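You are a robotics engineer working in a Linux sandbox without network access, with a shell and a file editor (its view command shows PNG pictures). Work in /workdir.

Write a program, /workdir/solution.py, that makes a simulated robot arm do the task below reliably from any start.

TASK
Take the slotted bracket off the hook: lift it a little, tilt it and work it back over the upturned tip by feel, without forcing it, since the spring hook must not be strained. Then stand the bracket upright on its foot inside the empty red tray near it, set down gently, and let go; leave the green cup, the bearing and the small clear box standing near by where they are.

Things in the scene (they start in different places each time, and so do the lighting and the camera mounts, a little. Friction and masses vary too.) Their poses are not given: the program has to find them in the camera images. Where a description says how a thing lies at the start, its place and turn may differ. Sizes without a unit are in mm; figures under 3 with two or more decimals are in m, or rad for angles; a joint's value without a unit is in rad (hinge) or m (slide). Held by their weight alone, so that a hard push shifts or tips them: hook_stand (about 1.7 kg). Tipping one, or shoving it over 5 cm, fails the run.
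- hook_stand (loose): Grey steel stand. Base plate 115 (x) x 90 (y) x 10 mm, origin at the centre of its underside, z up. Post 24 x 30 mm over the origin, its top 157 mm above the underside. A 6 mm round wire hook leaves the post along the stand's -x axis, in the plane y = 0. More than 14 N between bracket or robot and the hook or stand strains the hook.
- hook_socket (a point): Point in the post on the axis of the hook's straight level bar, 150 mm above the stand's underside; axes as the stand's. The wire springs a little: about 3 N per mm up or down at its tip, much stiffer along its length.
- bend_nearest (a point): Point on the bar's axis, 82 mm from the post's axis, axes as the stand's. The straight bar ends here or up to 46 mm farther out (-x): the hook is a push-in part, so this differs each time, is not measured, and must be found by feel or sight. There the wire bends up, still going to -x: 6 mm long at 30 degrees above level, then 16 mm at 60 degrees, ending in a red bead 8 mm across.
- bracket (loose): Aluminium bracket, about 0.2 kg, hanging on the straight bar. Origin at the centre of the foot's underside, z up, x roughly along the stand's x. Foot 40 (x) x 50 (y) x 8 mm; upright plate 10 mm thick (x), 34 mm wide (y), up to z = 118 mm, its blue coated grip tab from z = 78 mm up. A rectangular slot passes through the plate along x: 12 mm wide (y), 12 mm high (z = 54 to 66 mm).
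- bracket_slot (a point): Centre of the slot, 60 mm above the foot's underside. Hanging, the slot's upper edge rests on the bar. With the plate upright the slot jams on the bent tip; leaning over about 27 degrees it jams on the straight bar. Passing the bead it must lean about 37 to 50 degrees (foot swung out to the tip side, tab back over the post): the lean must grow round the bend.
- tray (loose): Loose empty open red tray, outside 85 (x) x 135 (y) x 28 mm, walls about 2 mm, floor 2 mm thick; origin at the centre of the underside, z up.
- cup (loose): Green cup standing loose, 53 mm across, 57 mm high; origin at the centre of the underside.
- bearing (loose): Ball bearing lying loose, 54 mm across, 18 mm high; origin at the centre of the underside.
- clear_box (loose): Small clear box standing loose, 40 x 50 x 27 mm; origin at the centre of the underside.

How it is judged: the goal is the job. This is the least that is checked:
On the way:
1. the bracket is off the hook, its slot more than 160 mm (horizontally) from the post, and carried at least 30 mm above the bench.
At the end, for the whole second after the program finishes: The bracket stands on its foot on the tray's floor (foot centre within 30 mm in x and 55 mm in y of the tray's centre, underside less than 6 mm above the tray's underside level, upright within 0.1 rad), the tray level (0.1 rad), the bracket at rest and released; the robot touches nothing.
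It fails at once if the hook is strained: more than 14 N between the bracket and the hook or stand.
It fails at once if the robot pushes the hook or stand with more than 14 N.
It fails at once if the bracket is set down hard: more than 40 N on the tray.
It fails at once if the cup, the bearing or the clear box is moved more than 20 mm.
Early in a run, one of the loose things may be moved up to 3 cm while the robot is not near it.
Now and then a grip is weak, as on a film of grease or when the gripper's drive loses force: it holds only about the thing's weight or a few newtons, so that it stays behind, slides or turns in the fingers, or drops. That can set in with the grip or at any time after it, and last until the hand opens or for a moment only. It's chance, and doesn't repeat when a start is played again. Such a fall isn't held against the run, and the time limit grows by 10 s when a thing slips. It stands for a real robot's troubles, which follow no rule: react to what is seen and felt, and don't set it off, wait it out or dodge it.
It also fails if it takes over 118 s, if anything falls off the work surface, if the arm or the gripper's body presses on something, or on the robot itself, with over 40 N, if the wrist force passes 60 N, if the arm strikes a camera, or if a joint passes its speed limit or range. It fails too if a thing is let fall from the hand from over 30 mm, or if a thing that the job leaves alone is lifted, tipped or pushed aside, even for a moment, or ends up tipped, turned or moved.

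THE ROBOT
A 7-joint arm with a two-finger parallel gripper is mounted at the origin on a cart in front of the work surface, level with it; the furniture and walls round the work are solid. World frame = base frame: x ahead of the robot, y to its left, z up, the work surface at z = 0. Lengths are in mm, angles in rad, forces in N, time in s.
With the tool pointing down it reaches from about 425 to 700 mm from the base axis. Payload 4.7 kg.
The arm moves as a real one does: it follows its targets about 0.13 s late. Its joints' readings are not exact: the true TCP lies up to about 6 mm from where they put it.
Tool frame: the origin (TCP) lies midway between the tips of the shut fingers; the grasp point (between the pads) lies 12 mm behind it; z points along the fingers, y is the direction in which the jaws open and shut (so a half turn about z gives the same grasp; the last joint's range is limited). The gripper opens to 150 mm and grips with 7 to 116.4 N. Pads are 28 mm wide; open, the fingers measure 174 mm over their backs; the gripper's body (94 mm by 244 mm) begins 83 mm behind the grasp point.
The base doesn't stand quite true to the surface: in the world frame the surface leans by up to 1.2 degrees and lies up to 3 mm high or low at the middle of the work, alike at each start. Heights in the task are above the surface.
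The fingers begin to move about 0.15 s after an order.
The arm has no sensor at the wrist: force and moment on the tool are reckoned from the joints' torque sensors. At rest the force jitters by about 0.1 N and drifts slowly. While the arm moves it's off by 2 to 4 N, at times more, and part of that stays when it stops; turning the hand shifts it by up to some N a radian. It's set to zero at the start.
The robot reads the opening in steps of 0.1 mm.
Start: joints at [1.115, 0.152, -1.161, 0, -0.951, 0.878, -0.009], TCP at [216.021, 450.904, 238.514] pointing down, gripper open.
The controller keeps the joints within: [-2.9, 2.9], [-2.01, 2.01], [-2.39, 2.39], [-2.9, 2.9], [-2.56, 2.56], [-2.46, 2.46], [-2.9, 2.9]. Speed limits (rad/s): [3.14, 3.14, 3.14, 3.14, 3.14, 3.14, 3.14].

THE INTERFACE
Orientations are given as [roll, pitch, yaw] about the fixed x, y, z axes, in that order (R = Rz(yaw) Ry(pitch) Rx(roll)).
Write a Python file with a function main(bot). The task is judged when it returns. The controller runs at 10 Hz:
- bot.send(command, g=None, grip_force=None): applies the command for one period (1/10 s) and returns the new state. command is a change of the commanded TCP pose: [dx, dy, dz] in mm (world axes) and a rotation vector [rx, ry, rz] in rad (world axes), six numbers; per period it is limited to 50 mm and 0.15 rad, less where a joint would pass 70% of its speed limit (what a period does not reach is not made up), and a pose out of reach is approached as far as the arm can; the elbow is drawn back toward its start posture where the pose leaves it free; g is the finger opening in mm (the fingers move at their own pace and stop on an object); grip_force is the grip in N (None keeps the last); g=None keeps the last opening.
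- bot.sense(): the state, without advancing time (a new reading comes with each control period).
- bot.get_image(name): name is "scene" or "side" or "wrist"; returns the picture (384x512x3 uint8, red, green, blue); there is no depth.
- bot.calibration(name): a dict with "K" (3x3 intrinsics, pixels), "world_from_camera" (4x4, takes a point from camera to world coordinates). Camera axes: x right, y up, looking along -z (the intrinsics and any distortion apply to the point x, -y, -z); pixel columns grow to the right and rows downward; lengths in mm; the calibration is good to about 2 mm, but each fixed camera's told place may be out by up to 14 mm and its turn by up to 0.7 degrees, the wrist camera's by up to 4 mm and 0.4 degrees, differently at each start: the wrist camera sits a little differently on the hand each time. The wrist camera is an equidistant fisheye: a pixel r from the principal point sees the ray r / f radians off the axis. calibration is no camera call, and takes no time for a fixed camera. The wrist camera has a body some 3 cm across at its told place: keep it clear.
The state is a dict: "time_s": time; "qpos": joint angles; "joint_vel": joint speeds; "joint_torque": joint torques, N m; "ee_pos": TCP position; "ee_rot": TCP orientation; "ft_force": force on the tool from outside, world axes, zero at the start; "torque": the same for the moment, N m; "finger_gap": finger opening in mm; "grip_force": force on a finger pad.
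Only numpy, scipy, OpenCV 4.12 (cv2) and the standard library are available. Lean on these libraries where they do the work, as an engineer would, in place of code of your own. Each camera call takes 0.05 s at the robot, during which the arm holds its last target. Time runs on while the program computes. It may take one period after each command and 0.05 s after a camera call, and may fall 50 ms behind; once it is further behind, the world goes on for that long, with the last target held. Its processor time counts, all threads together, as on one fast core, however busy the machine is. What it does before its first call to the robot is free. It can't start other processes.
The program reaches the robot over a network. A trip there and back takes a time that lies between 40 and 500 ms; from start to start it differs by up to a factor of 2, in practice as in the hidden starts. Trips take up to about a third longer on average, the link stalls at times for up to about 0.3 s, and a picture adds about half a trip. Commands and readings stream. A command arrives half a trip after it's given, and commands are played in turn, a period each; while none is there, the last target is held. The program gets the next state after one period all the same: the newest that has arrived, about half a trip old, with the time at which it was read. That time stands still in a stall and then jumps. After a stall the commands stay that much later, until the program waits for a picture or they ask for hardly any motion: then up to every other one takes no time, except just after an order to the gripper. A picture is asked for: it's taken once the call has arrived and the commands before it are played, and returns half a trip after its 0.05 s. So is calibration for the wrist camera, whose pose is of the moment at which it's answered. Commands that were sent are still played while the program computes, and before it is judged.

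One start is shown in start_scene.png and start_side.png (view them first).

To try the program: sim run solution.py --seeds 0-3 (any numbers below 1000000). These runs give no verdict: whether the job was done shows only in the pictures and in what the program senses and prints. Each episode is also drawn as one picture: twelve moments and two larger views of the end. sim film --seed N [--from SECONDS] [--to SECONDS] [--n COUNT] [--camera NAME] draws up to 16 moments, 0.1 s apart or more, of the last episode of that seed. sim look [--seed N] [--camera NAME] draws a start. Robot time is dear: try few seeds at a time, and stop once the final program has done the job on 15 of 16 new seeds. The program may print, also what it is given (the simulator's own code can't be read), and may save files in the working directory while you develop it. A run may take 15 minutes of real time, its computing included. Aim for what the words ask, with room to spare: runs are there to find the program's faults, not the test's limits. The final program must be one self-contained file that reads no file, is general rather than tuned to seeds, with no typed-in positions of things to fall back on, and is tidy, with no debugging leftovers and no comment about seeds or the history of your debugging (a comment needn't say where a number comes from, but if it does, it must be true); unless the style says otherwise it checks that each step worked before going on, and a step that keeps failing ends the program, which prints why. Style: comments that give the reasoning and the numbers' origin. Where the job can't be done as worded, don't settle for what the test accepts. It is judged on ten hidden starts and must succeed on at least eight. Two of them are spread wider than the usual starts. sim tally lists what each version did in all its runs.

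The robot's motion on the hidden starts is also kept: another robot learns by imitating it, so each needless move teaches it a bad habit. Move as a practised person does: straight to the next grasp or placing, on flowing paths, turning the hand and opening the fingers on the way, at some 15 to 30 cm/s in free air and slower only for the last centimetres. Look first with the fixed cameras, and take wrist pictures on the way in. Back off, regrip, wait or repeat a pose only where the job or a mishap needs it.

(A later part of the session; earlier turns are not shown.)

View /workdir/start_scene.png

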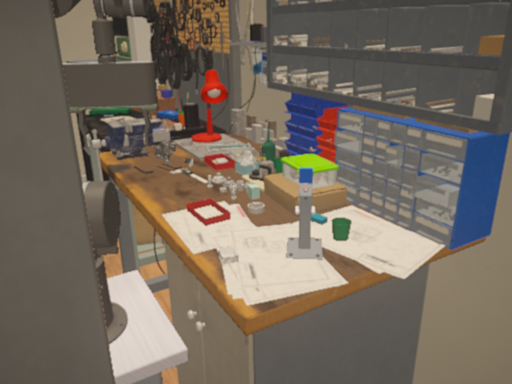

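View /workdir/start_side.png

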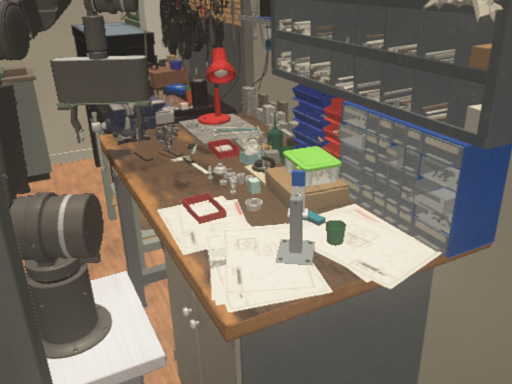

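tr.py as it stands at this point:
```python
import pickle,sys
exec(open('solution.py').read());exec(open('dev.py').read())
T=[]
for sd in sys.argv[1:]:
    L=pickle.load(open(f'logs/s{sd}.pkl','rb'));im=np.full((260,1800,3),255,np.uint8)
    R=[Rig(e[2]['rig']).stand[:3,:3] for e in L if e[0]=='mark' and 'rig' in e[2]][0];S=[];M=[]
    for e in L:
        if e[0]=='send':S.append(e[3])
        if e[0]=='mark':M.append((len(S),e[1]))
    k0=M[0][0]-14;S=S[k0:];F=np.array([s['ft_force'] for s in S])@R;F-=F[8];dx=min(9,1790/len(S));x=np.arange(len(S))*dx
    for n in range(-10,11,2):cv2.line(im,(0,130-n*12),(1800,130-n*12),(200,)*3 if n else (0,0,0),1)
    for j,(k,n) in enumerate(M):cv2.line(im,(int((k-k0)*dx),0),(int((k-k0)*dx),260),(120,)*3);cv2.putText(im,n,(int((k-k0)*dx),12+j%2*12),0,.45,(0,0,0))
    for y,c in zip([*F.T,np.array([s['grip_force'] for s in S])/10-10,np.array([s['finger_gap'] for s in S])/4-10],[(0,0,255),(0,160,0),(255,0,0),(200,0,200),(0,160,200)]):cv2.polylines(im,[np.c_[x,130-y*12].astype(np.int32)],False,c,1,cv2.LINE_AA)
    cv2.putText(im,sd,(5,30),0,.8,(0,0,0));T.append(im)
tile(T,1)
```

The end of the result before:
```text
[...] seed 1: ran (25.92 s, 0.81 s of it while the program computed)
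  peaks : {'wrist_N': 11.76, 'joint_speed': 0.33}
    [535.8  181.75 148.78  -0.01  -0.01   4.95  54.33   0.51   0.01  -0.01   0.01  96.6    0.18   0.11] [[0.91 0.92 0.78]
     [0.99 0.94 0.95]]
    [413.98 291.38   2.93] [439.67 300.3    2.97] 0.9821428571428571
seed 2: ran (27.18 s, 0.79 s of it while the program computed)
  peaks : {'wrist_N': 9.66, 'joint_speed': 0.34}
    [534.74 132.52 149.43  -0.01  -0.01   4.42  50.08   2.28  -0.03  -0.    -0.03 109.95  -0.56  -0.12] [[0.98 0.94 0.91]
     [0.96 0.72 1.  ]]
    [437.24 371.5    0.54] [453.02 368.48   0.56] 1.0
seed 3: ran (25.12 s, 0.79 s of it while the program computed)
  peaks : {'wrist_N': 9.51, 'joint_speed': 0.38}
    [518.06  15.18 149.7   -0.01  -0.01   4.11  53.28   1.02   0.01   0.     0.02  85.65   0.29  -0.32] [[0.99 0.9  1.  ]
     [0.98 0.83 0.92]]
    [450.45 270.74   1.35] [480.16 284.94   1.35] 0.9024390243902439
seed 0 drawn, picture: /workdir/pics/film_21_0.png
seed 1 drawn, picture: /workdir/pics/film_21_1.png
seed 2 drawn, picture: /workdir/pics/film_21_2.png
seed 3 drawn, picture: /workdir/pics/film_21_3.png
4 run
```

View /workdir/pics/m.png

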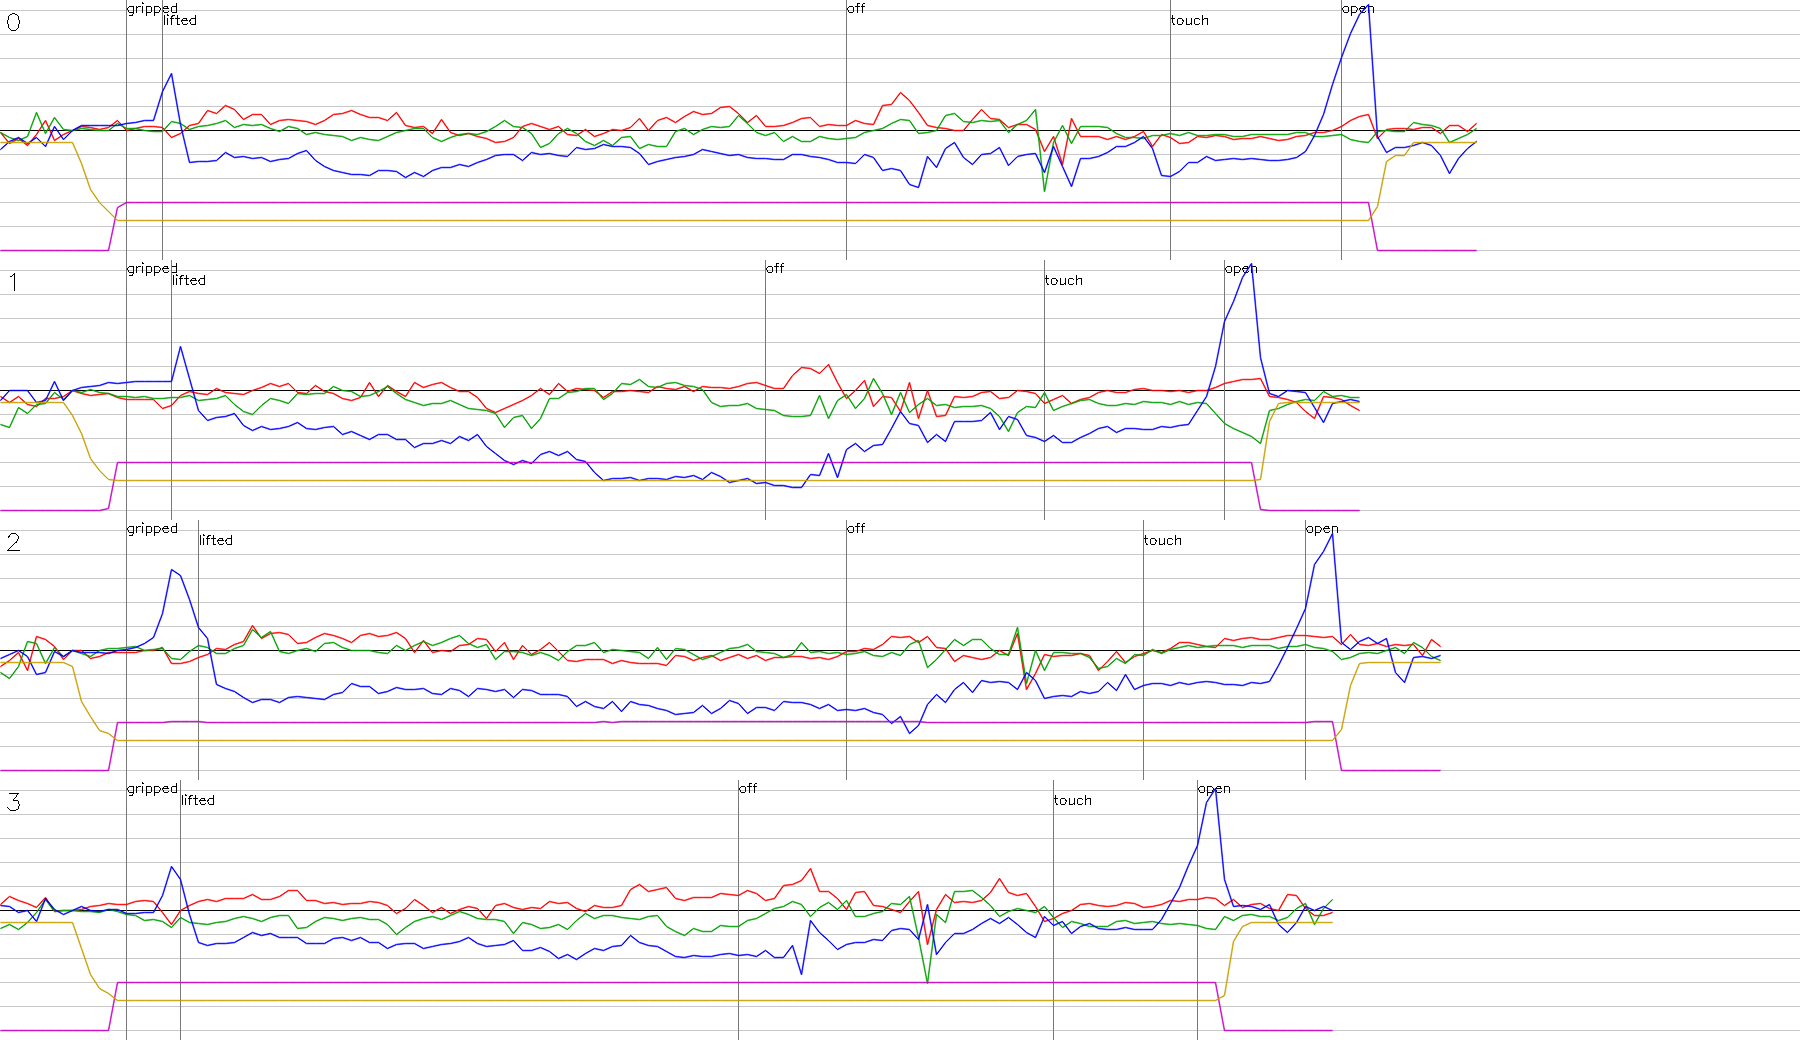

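```bash
cd /workdir; cat >> dev.py <<'E'
import pickle
np.set_printoptions(precision=2,suppress=True,linewidth=200)
def views(sd):
    L=pickle.load(open(f'logs/s{sd}.pkl','rb'));cal={e[1]:e[2] for e in L if e[0]=='cal'}
    class B:
        s=L[0][1]
        def sense(b):return b.s
        def calibration(b,n):return cal[n]
        def get_image(b,n):return b.im
        def send(b,*a):return b.s
    b=B();arm=Arm(b);V=[]
    for k,e in enumerate(L):
        if e[0]=='img':
            b.im=e[2];b.s=L[k+1][1];v=arm.wrist_view() if e[1]=='wrist' else arm.fixed_view(e[1]);v.name=e[1];v.hand=arm.hand;v.s=b.s;V.append(v)
    return L,V
E
cat > t3.py <<'E'
exec(open('solution.py').read());exec(open('dev.py').read());T=[];U=[]
for sd in range(4):
    L,V=views(sd);rig=[Rig(e[2]['rig']) for e in L if e[0]=='mark' and 'rig' in e[2]][0]
    T+=[overlay(v,rig.parts(),apply(rig.stand,[-45,0,130])) for v in V[2:4]]
    U+=[v.image[:,:,::-1].astype(np.uint8) for v in (V[4],V[5],V[8])]
    print([np.abs(v.s['joint_vel']).max().round(3) for v in V])
    k=[i for i,e in enumerate(L) if e[0]=='mark'][0]
    if sd in(0,2):
      for e in L[k-2:k+14]:
        if e[0]=='send':s=e[3];print(s['time_s'],e[1][:3],apply(inverse(rig.bracket),true_hand(s['qpos'])[:3,3]),1e3*(s['qpos']-L[k-1][3]['qpos']),s['ft_force'],s['finger_gap'])
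    k=[i for i,e in enumerate(L) if e[0]=='mark' and e[1]=='touch'][0]
    print([(round(float(true_hand(e[3]['qpos'])[2,3]-L[k][2]['z']),1),round(float(e[3]['ft_force'][2]),1)) for e in L[k+8:k+26] if e[0]=='send'])
tile(T,2);tile(U,3,'pics/m2.png')
E
python3 t3.py
```

View /workdir/pics/m.png

View /workdir/pics/m2.png

```text
[np.float64(0.002), np.float64(0.002), np.float64(0.005), np.float64(0.014), np.float64(0.02), np.float64(0.008), np.float64(0.003), np.float64(0.004), np.float64(0.003)]
8.6417 [0. 0. 0.] [-0.14  0.09 92.07] [-0.01  0.02  0.26  0.38 -0.12 -0.44 -0.01] [ 3.64 -6.53  1.01] 12.928
8.775 [0. 0. 0.] [ 0.12  0.01 91.97] [0. 0. 0. 0. 0. 0. 0.] [ 3.75 -7.41  1.  ] 9.898
8.8417 [-0.06  0.06  0.37] [ 0.1  -0.01 91.95] [-0.05 -0.01 -0.05  0.1   0.03 -0.03 -0.01] [ 3.85 -6.47  1.19] 9.797
8.9667 [-0.17  0.18  1.12] [ 0.09 -0.03 91.92] [ 0.01 -0.03 -0.15  0.09  0.06 -0.03 -0.  ] [ 3.79 -6.56  1.26] 9.797
9.0417 [-0.17  0.18  1.12] [ 0.08 -0.   91.91] [-0.   -0.04 -0.28  0.08  0.59  0.38  0.  ] [ 3.52 -6.6   1.45] 9.797
9.1583 [-0.06  0.06  0.37] [ 0.08 -0.   91.91] [-0.01 -0.04 -0.29  0.09  0.69  0.48 -0.27] [ 3.51 -6.56  1.46] 9.797
9.2667 [ 0.46  0.67 -0.  ] [ 0.07  0.02 91.73] [-0.    0.6   0.02  0.08  0.78  0.75 -0.46] [ 3.51 -6.47  3.8 ] 9.797
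9.3583 [ 0.92  1.35 -0.01] [ 0.05  0.01 91.48] [ 0.01  2.88  1.97  0.1   1.02  2.8  -0.74] [ 4.65 -6.26  5.35] 9.797
9.45 [ 1.38  2.02 -0.01] [ 0.26 -0.28 91.92] [-0.01  5.83  6.3   0.11  0.88  7.92 -0.99] [ 4.35 -6.47  1.08] 9.797
9.575 [ 1.72  2.51 -0.02] [ 0.64 -0.82 92.39] [-0.02  8.59 10.47  0.1   0.59 13.53 -1.02] [ 3.66 -6.77 -2.07] 9.797
9.6417 [ 1.71  2.51 -0.02] [ 0.33 -0.37 92.94] [-0.01  9.8  13.06  0.1   0.61 14.77 -0.99] [ 3.71 -7.1  -2.  ] 9.797
9.7667 [ 1.71  2.5  -0.02] [-0.95  0.4  93.95] [ 1.29 12.75 18.64  0.05  0.62 16.7   2.87] [ 3.19 -8.01 -2.01] 9.797
9.8667 [ 1.7   2.5  -0.03] [-3.45 -0.   94.32] [ 5.75 16.47 23.62  0.08  0.63 18.61  7.11] [ 3.44 -7.92 -1.87] 9.797
9.9583 [ 1.7   2.49 -0.02] [-6.21 -0.67 94.45] [10.92 20.61 28.53  0.1   0.63 20.52 11.52] [ 3.26 -8.57 -1.19] 9.797
[(3.9, -1.8), (3.7, -1.9), (3.6, -1.8), (3.3, -1.9), (2.9, -1.9), (2.6, -1.9), (2.3, -1.8), (2.0, -1.7), (1.5, -1.2), (1.5, 0.1), (1.5, 1.9), (1.4, 4.4), (1.4, 6.7), (1.4, 8.7), (1.4, 10.2), (1.4, 11.1), (-0.1, 0.1)]
[np.float64(0.003), np.float64(0.002), np.float64(0.02), np.float64(0.007), np.float64(0.011), np.float64(0.008), np.float64(0.002), np.float64(0.003), np.float64(0.002)]
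[(4.4, -2.0), (3.7, -2.4), (3.2, -2.1), (2.9, -2.1), (2.6, -2.2), (2.3, -2.2), (1.9, -1.9), (1.5, -2.0), (1.2, -1.9), (0.9, -1.8), (0.7, -0.6), (0.7, 0.5), (0.7, 3.1), (0.7, 6.8), (0.6, 8.5), (0.6, 10.5), (0.6, 11.7)]
[np.float64(0.003), np.float64(0.002), np.float64(0.005), np.float64(0.009), np.float64(0.011), np.float64(0.002), np.float64(0.002), np.float64(0.004), np.float64(0.002)]
8.5417 [0. 0. 0.] [-0.36 -0.13 92.04] [-0.03  0.04  0.26 -0.02 -0.08  0.01 -0.01] [-0.98 -1.31  0.59] 12.120000000000001
8.6833 [0. 0. 0.] [-0.35 -0.19 91.95] [0. 0. 0. 0. 0. 0. 0.] [-0.99 -1.36  0.88] 9.797
8.7833 [-0.14  0.04  0.12] [-0.35 -0.2  91.92] [ 0.   -0.01 -0.07  0.    0.02 -0.03 -0.  ] [-0.9  -1.35  0.95] 9.797
8.8333 [-0.41  0.13  0.35] [-0.35 -0.2  91.91] [ 0.02 -0.01 -0.11  0.    0.03 -0.04 -0.01] [-0.81 -1.41  1.15] 9.797
8.9917 [-0.59  0.19  0.5 ] [-0.37 -0.15 91.87] [-0.01 -0.02 -0.28 -0.    0.41  0.09 -0.01] [-1.17 -1.43  1.47] 9.797
9.0917 [-0.59  0.19  0.51] [-0.37 -0.16 91.8 ] [ 0.   -0.08 -0.54 -0.01  0.59  0.07 -0.39] [-1.12 -1.45  1.94] 9.797
9.1833 [-0.59  0.19  0.51] [-0.37 -0.16 91.5 ] [ 0.01 -0.28 -1.51 -0.01  0.85 -0.58 -1.05] [-1.09 -1.69  3.98] 9.797
9.2833 [-0.59  0.19  0.51] [-0.33 -0.07 90.82] [ 0.28 -1.69 -4.8  -0.57  0.98 -3.72 -2.93] [-1.56 -0.2   7.55] 9.797
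9.325 [-0.41  0.13  0.35] [-0.29 -0.08 91.  ] [ 0.7  -3.69 -6.95 -1.17  0.98 -5.57 -4.08] [-1.67 -0.13  7.04] 9.898
9.475 [-0.14  0.04  0.12] [-0.26 -0.42 91.31] [  3.73 -12.24 -17.22  -4.72   1.03 -14.03  -8.96] [-1.01 -0.56  5.1 ] 9.797
9.5833 [0.24 0.78 0.  ] [-0.04 -0.77 91.66] [  6.33 -19.37 -25.58  -8.05   1.03 -20.47 -12.71] [-0.64 -1.03  2.77] 9.797
9.6167 [ 0.47  1.56 -0.  ] [ 0.17 -1.03 91.83] [  7.19 -21.81 -28.29  -9.2    0.94 -22.13 -13.87] [-0.86 -1.22  1.9 ] 9.797
9.7667 [ 0.7   2.34 -0.02] [ 0.64 -2.49 92.44] [ 10.83 -31.22 -38.83 -12.82   0.57 -28.11 -18.21] [-1.41 -1.6  -2.02] 9.797
9.8583 [ 0.88  2.91 -0.01] [ 0.44 -3.24 93.16] [ 12.59 -34.77 -41.54 -13.72  -0.52 -30.39 -19.57] [-1.43 -1.54 -2.34] 9.797
[(4.4, -1.7), (3.9, -1.8), (3.3, -2.0), (3.0, -2.0), (2.6, -2.0), (2.3, -1.8), (1.9, -1.9), (1.7, -1.7), (1.5, -0.4), (1.4, 1.1), (1.4, 2.7), (1.4, 4.3), (1.3, 8.0), (1.3, 9.2), (1.2, 10.6), (0.3, 1.5), (-1.7, 1.0)]
[np.float64(0.003), np.float64(0.001), np.float64(0.004), np.float64(0.009), np.float64(0.047), np.float64(0.014), np.float64(0.003), np.float64(0.009), np.float64(0.001)]
[(3.8, -2.6), (3.4, -2.4), (3.1, -2.6), (2.7, -2.6), (2.4, -2.6), (2.0, -1.8), (2.0, -0.5), (2.0, 0.9), (1.9, 2.7), (1.9, 4.4), (1.8, 8.0), (1.8, 9.1), (1.4, 1.6), (-0.9, -0.6), (-0.8, -0.6), (-0.8, -0.7), (-0.9, -1.0)]
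```

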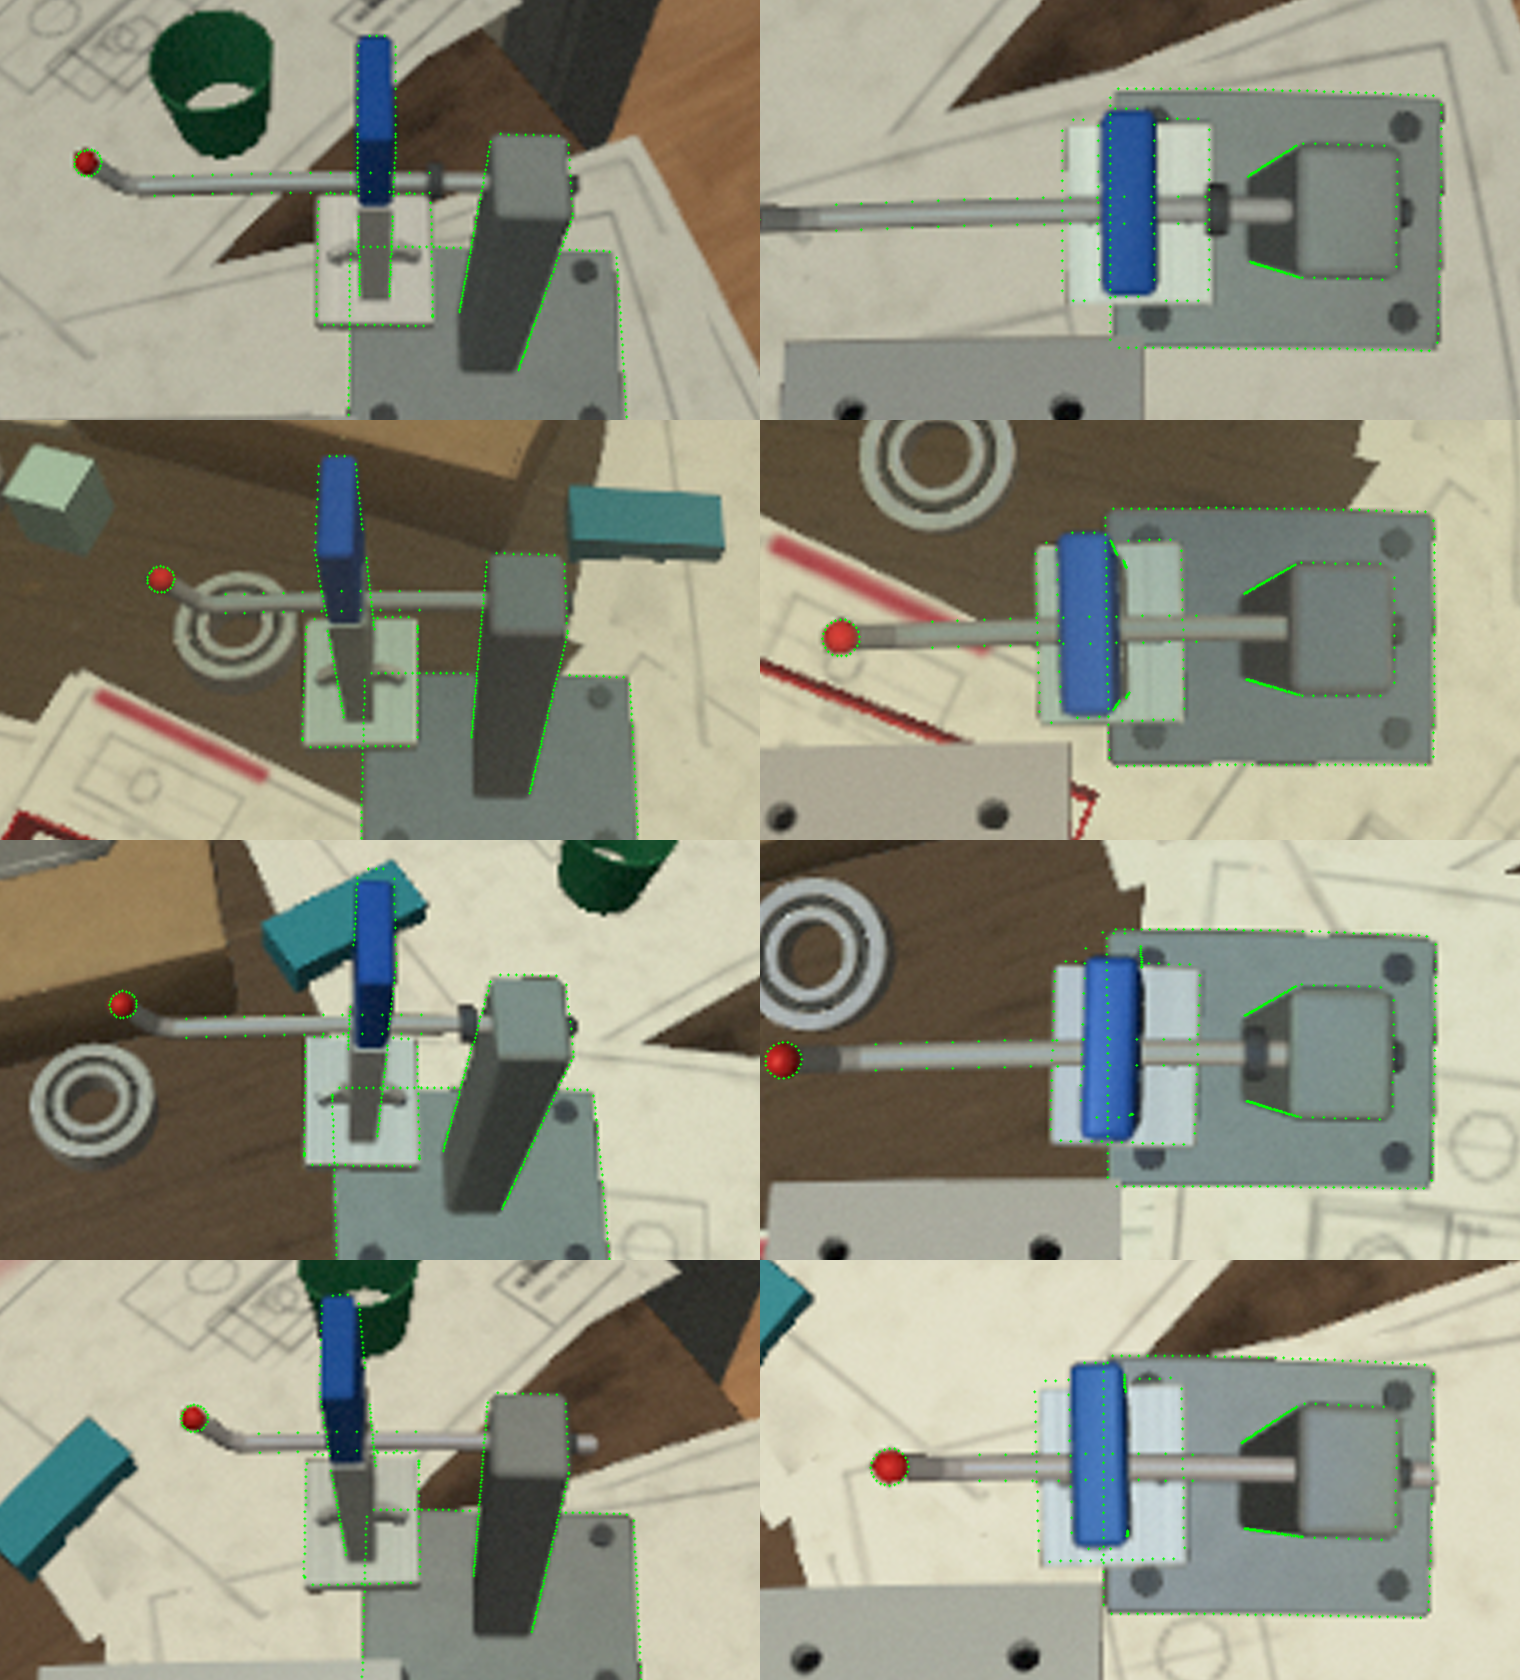

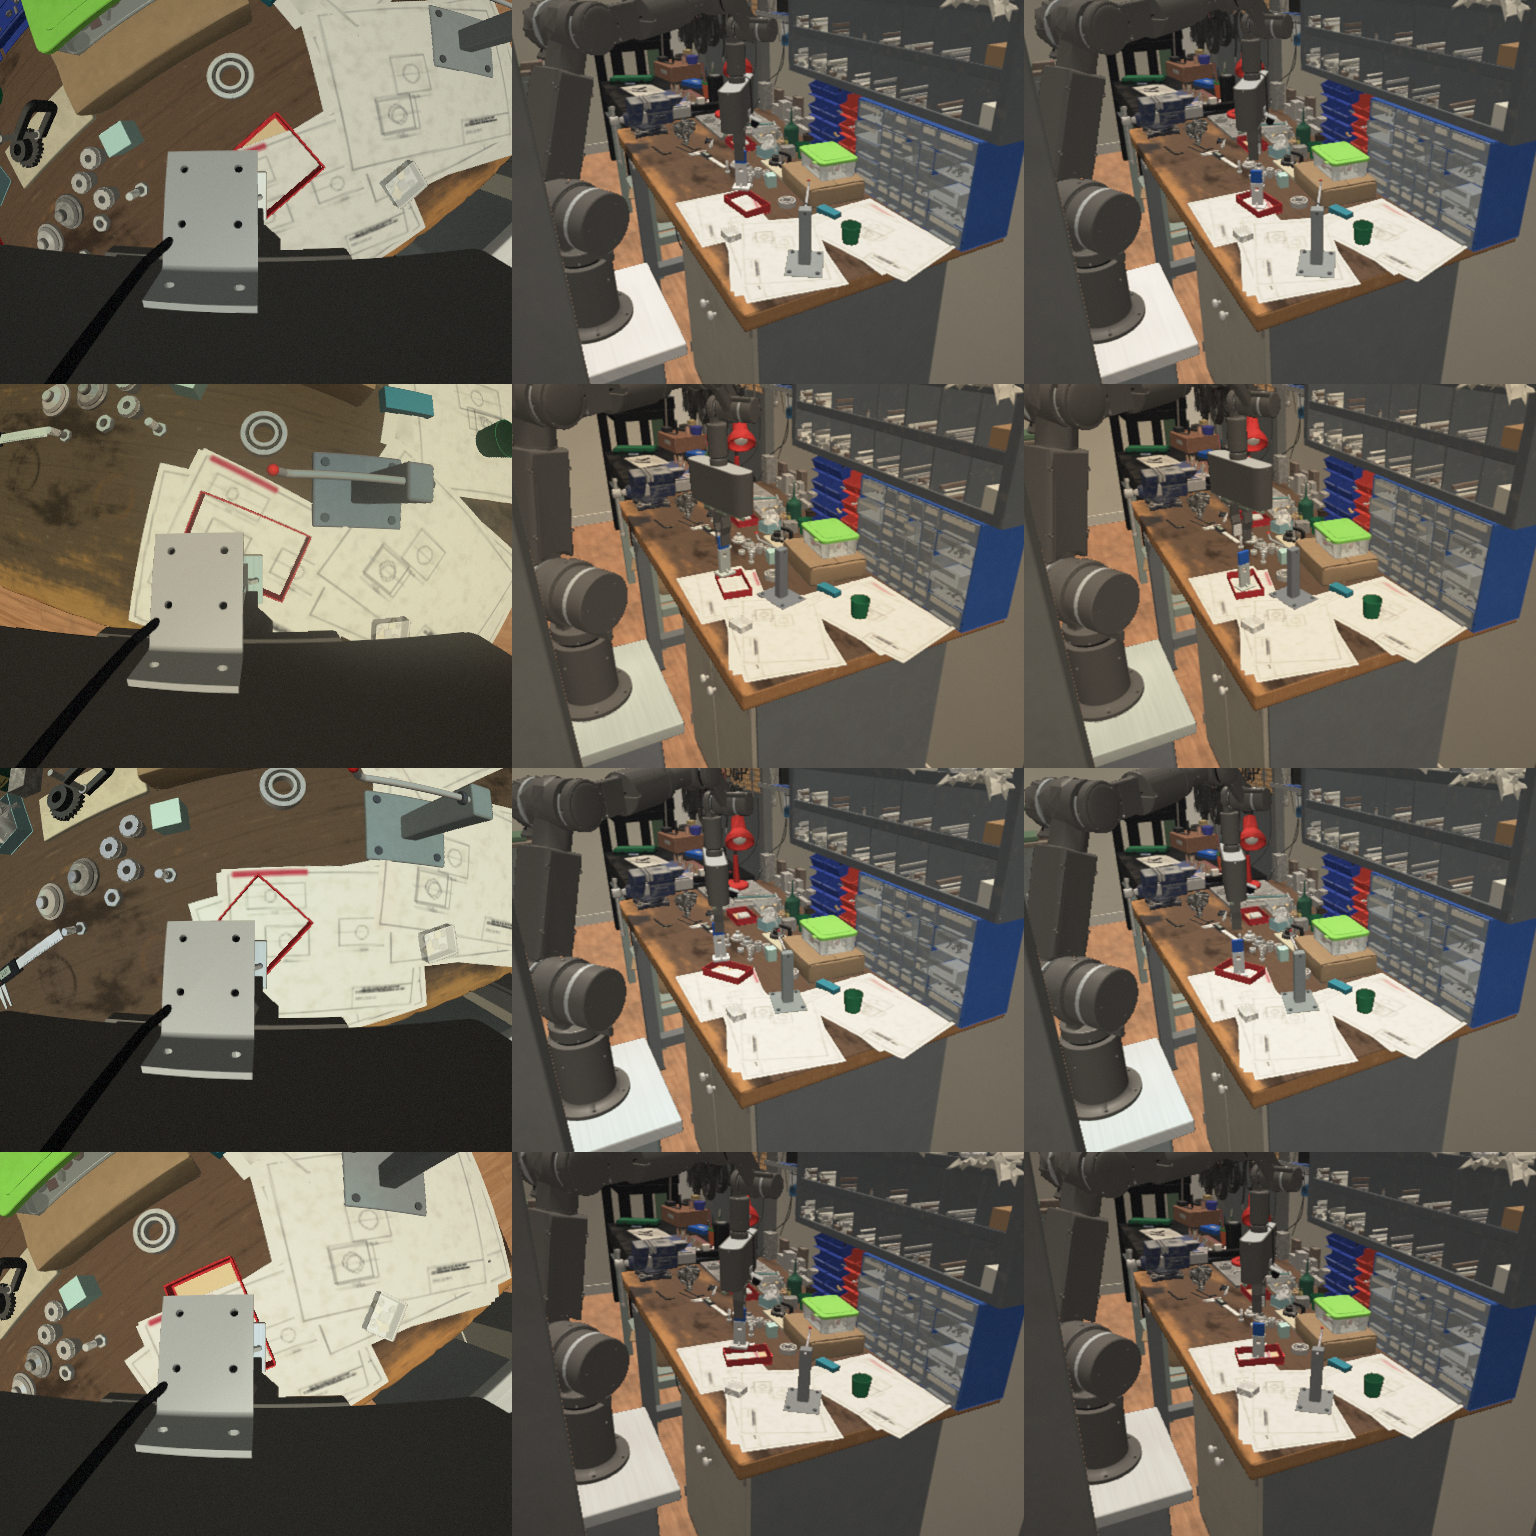

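```bash
cd /workdir; cat > t4.py <<'E'
exec(open('solution.py').read());exec(open('dev.py').read())
def jac(q,p):
    T=np.eye(4);J=[]
    for R,a,c in zip(turn(JOINT_AXES*q[:,None]),JOINT_AXES,JOINT_POINTS):
        w=T[:3,:3]@a;J.append(np.r_[np.cross(w,p-apply(T,c))/1000,w]);T=T@pose(c-R@c,R)
    return np.array(J)
for sd in range(4):
    L=pickle.load(open(f'logs/s{sd}.pkl','rb'));m={e[1]:i for i,e in enumerate(L) if e[0]=='mark'}
    S=[e[3] for e in L[m['lifted']+7:m['off']+3] if e[0]=='send'];F=np.array([s['ft_force'] for s in S])
    tau=np.array([jac(s['qpos'],s['ee_pos'])@np.r_[s['ft_force'],s['torque']] for s in S])
    print(sd,'raw range',np.ptp(F,axis=0),'3-step',(F[3:]-F[:-3]).std(0),'tau range',np.ptp(tau,axis=0),(tau[3:]-tau[:-3]).std(0),tau[0])
    for w in([1]*7,[1,.5,.7,1,1.5,1.5,1.5],[1,1,1,2,2,2,2]):
      for z in (0,1):
        w=np.array(w,float);G=np.array([np.linalg.lstsq(jac(s['qpos'],apply(forward(s['qpos']),[0,0,32]))[:,:3]*w[:,None],(t-z*tau[0])*w)[0] for s,t in zip(S,tau)])
        print('    ',w,z,np.ptp(G,axis=0),(G[3:]-G[:-3]).std(0))
E
python3 t4.py
```

```text
0 raw range [2.93 3.36 2.81] 3-step [0.69 0.6  0.54] tau range [2.34 2.36 4.28 2.1  5.06 3.93 0.16] [0.36 0.35 0.54 0.29 0.51 0.42 0.03] [-3.66  0.2   1.04 -4.8   1.9  -1.78 -0.4 ]
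     [1. 1. 1. 1. 1. 1. 1.] 0 [4.05 5.05 2.42] [0.87 0.72 0.56]
     [1. 1. 1. 1. 1. 1. 1.] 1 [10.05  3.87  2.57] [0.95 0.69 0.57]
     [1.  0.5 0.7 1.  1.5 1.5 1.5] 0 [3.31 4.31 3.66] [0.9  0.69 0.57]
     [1.  0.5 0.7 1.  1.5 1.5 1.5] 1 [10.87  3.68  2.59] [1.02 0.67 0.58]
     [1. 1. 1. 2. 2. 2. 2.] 0 [4.69 5.57 2.67] [0.9  0.76 0.57]
     [1. 1. 1. 2. 2. 2. 2.] 1 [10.62  4.24  2.62] [1.   0.73 0.57]
1 raw range [4.22 2.3  6.05] 3-step [0.85 0.61 0.65] tau range [1.83 2.08 2.73 4.89 3.78 3.3  0.37] [0.41 0.42 0.59 0.37 0.54 0.45 0.05] [ 0.15  0.93 -1.4   0.16 -1.1   0.86 -0.04]
     [1. 1. 1. 1. 1. 1. 1.] 0 [6.17 2.74 5.68] [1.03 0.57 0.66]
     [1. 1. 1. 1. 1. 1. 1.] 1 [6.35 3.34 5.97] [1.04 0.57 0.66]
     [1.  0.5 0.7 1.  1.5 1.5 1.5] 0 [6.27 2.19 7.51] [1.04 0.57 0.69]
     [1.  0.5 0.7 1.  1.5 1.5 1.5] 1 [6.39 2.62 8.56] [1.04 0.57 0.71]
     [1. 1. 1. 2. 2. 2. 2.] 0 [6.1  3.92 6.83] [1.03 0.6  0.68]
     [1. 1. 1. 2. 2. 2. 2.] 1 [6.15 5.13 7.62] [1.03 0.62 0.69]
2 raw range [1.92 3.92 2.55] 3-step [0.62 0.59 0.46] tau range [2.53 1.47 1.43 3.25 2.14 1.87 0.15] [0.4  0.29 0.33 0.36 0.34 0.29 0.04] [-2.17  1.79 -1.8  -2.06 -0.61  0.2  -0.03]
     [1. 1. 1. 1. 1. 1. 1.] 0 [2.95 2.93 3.53] [0.67 0.6  0.5 ]
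     [1. 1. 1. 1. 1. 1. 1.] 1 [4.87 2.97 3.97] [0.73 0.6  0.51]
     [1.  0.5 0.7 1.  1.5 1.5 1.5] 0 [3.01 3.03 4.62] [0.69 0.6  0.52]
     [1.  0.5 0.7 1.  1.5 1.5 1.5] 1 [6.04 3.55 5.91] [0.78 0.6  0.58]
     [1. 1. 1. 2. 2. 2. 2.] 0 [3.2  3.16 4.02] [0.69 0.61 0.51]
     [1. 1. 1. 2. 2. 2. 2.] 1 [4.79 3.11 4.81] [0.75 0.61 0.54]
3 raw range [2.05 2.67 2.21] 3-step [0.57 0.62 0.48] tau range [1.58 1.28 1.45 3.58 2.38 1.84 0.1 ] [0.37 0.27 0.38 0.32 0.33 0.27 0.02] [-1.2   2.15 -2.08 -1.15 -0.77  0.39 -0.1 ]
     [1. 1. 1. 1. 1. 1. 1.] 0 [2.31 3.9  3.02] [0.62 0.65 0.48]
     [1. 1. 1. 1. 1. 1. 1.] 1 [2.9  4.68 3.45] [0.62 0.66 0.5 ]
     [1.  0.5 0.7 1.  1.5 1.5 1.5] 0 [2.14 3.49 4.17] [0.62 0.65 0.5 ]
     [1.  0.5 0.7 1.  1.5 1.5 1.5] 1 [4.48 3.87 5.9 ] [0.66 0.65 0.57]
     [1. 1. 1. 2. 2. 2. 2.] 0 [2.95 4.62 3.55] [0.64 0.67 0.49]
     [1. 1. 1. 2. 2. 2. 2.] 1 [2.22 6.17 4.52] [0.63 0.7  0.52]
```

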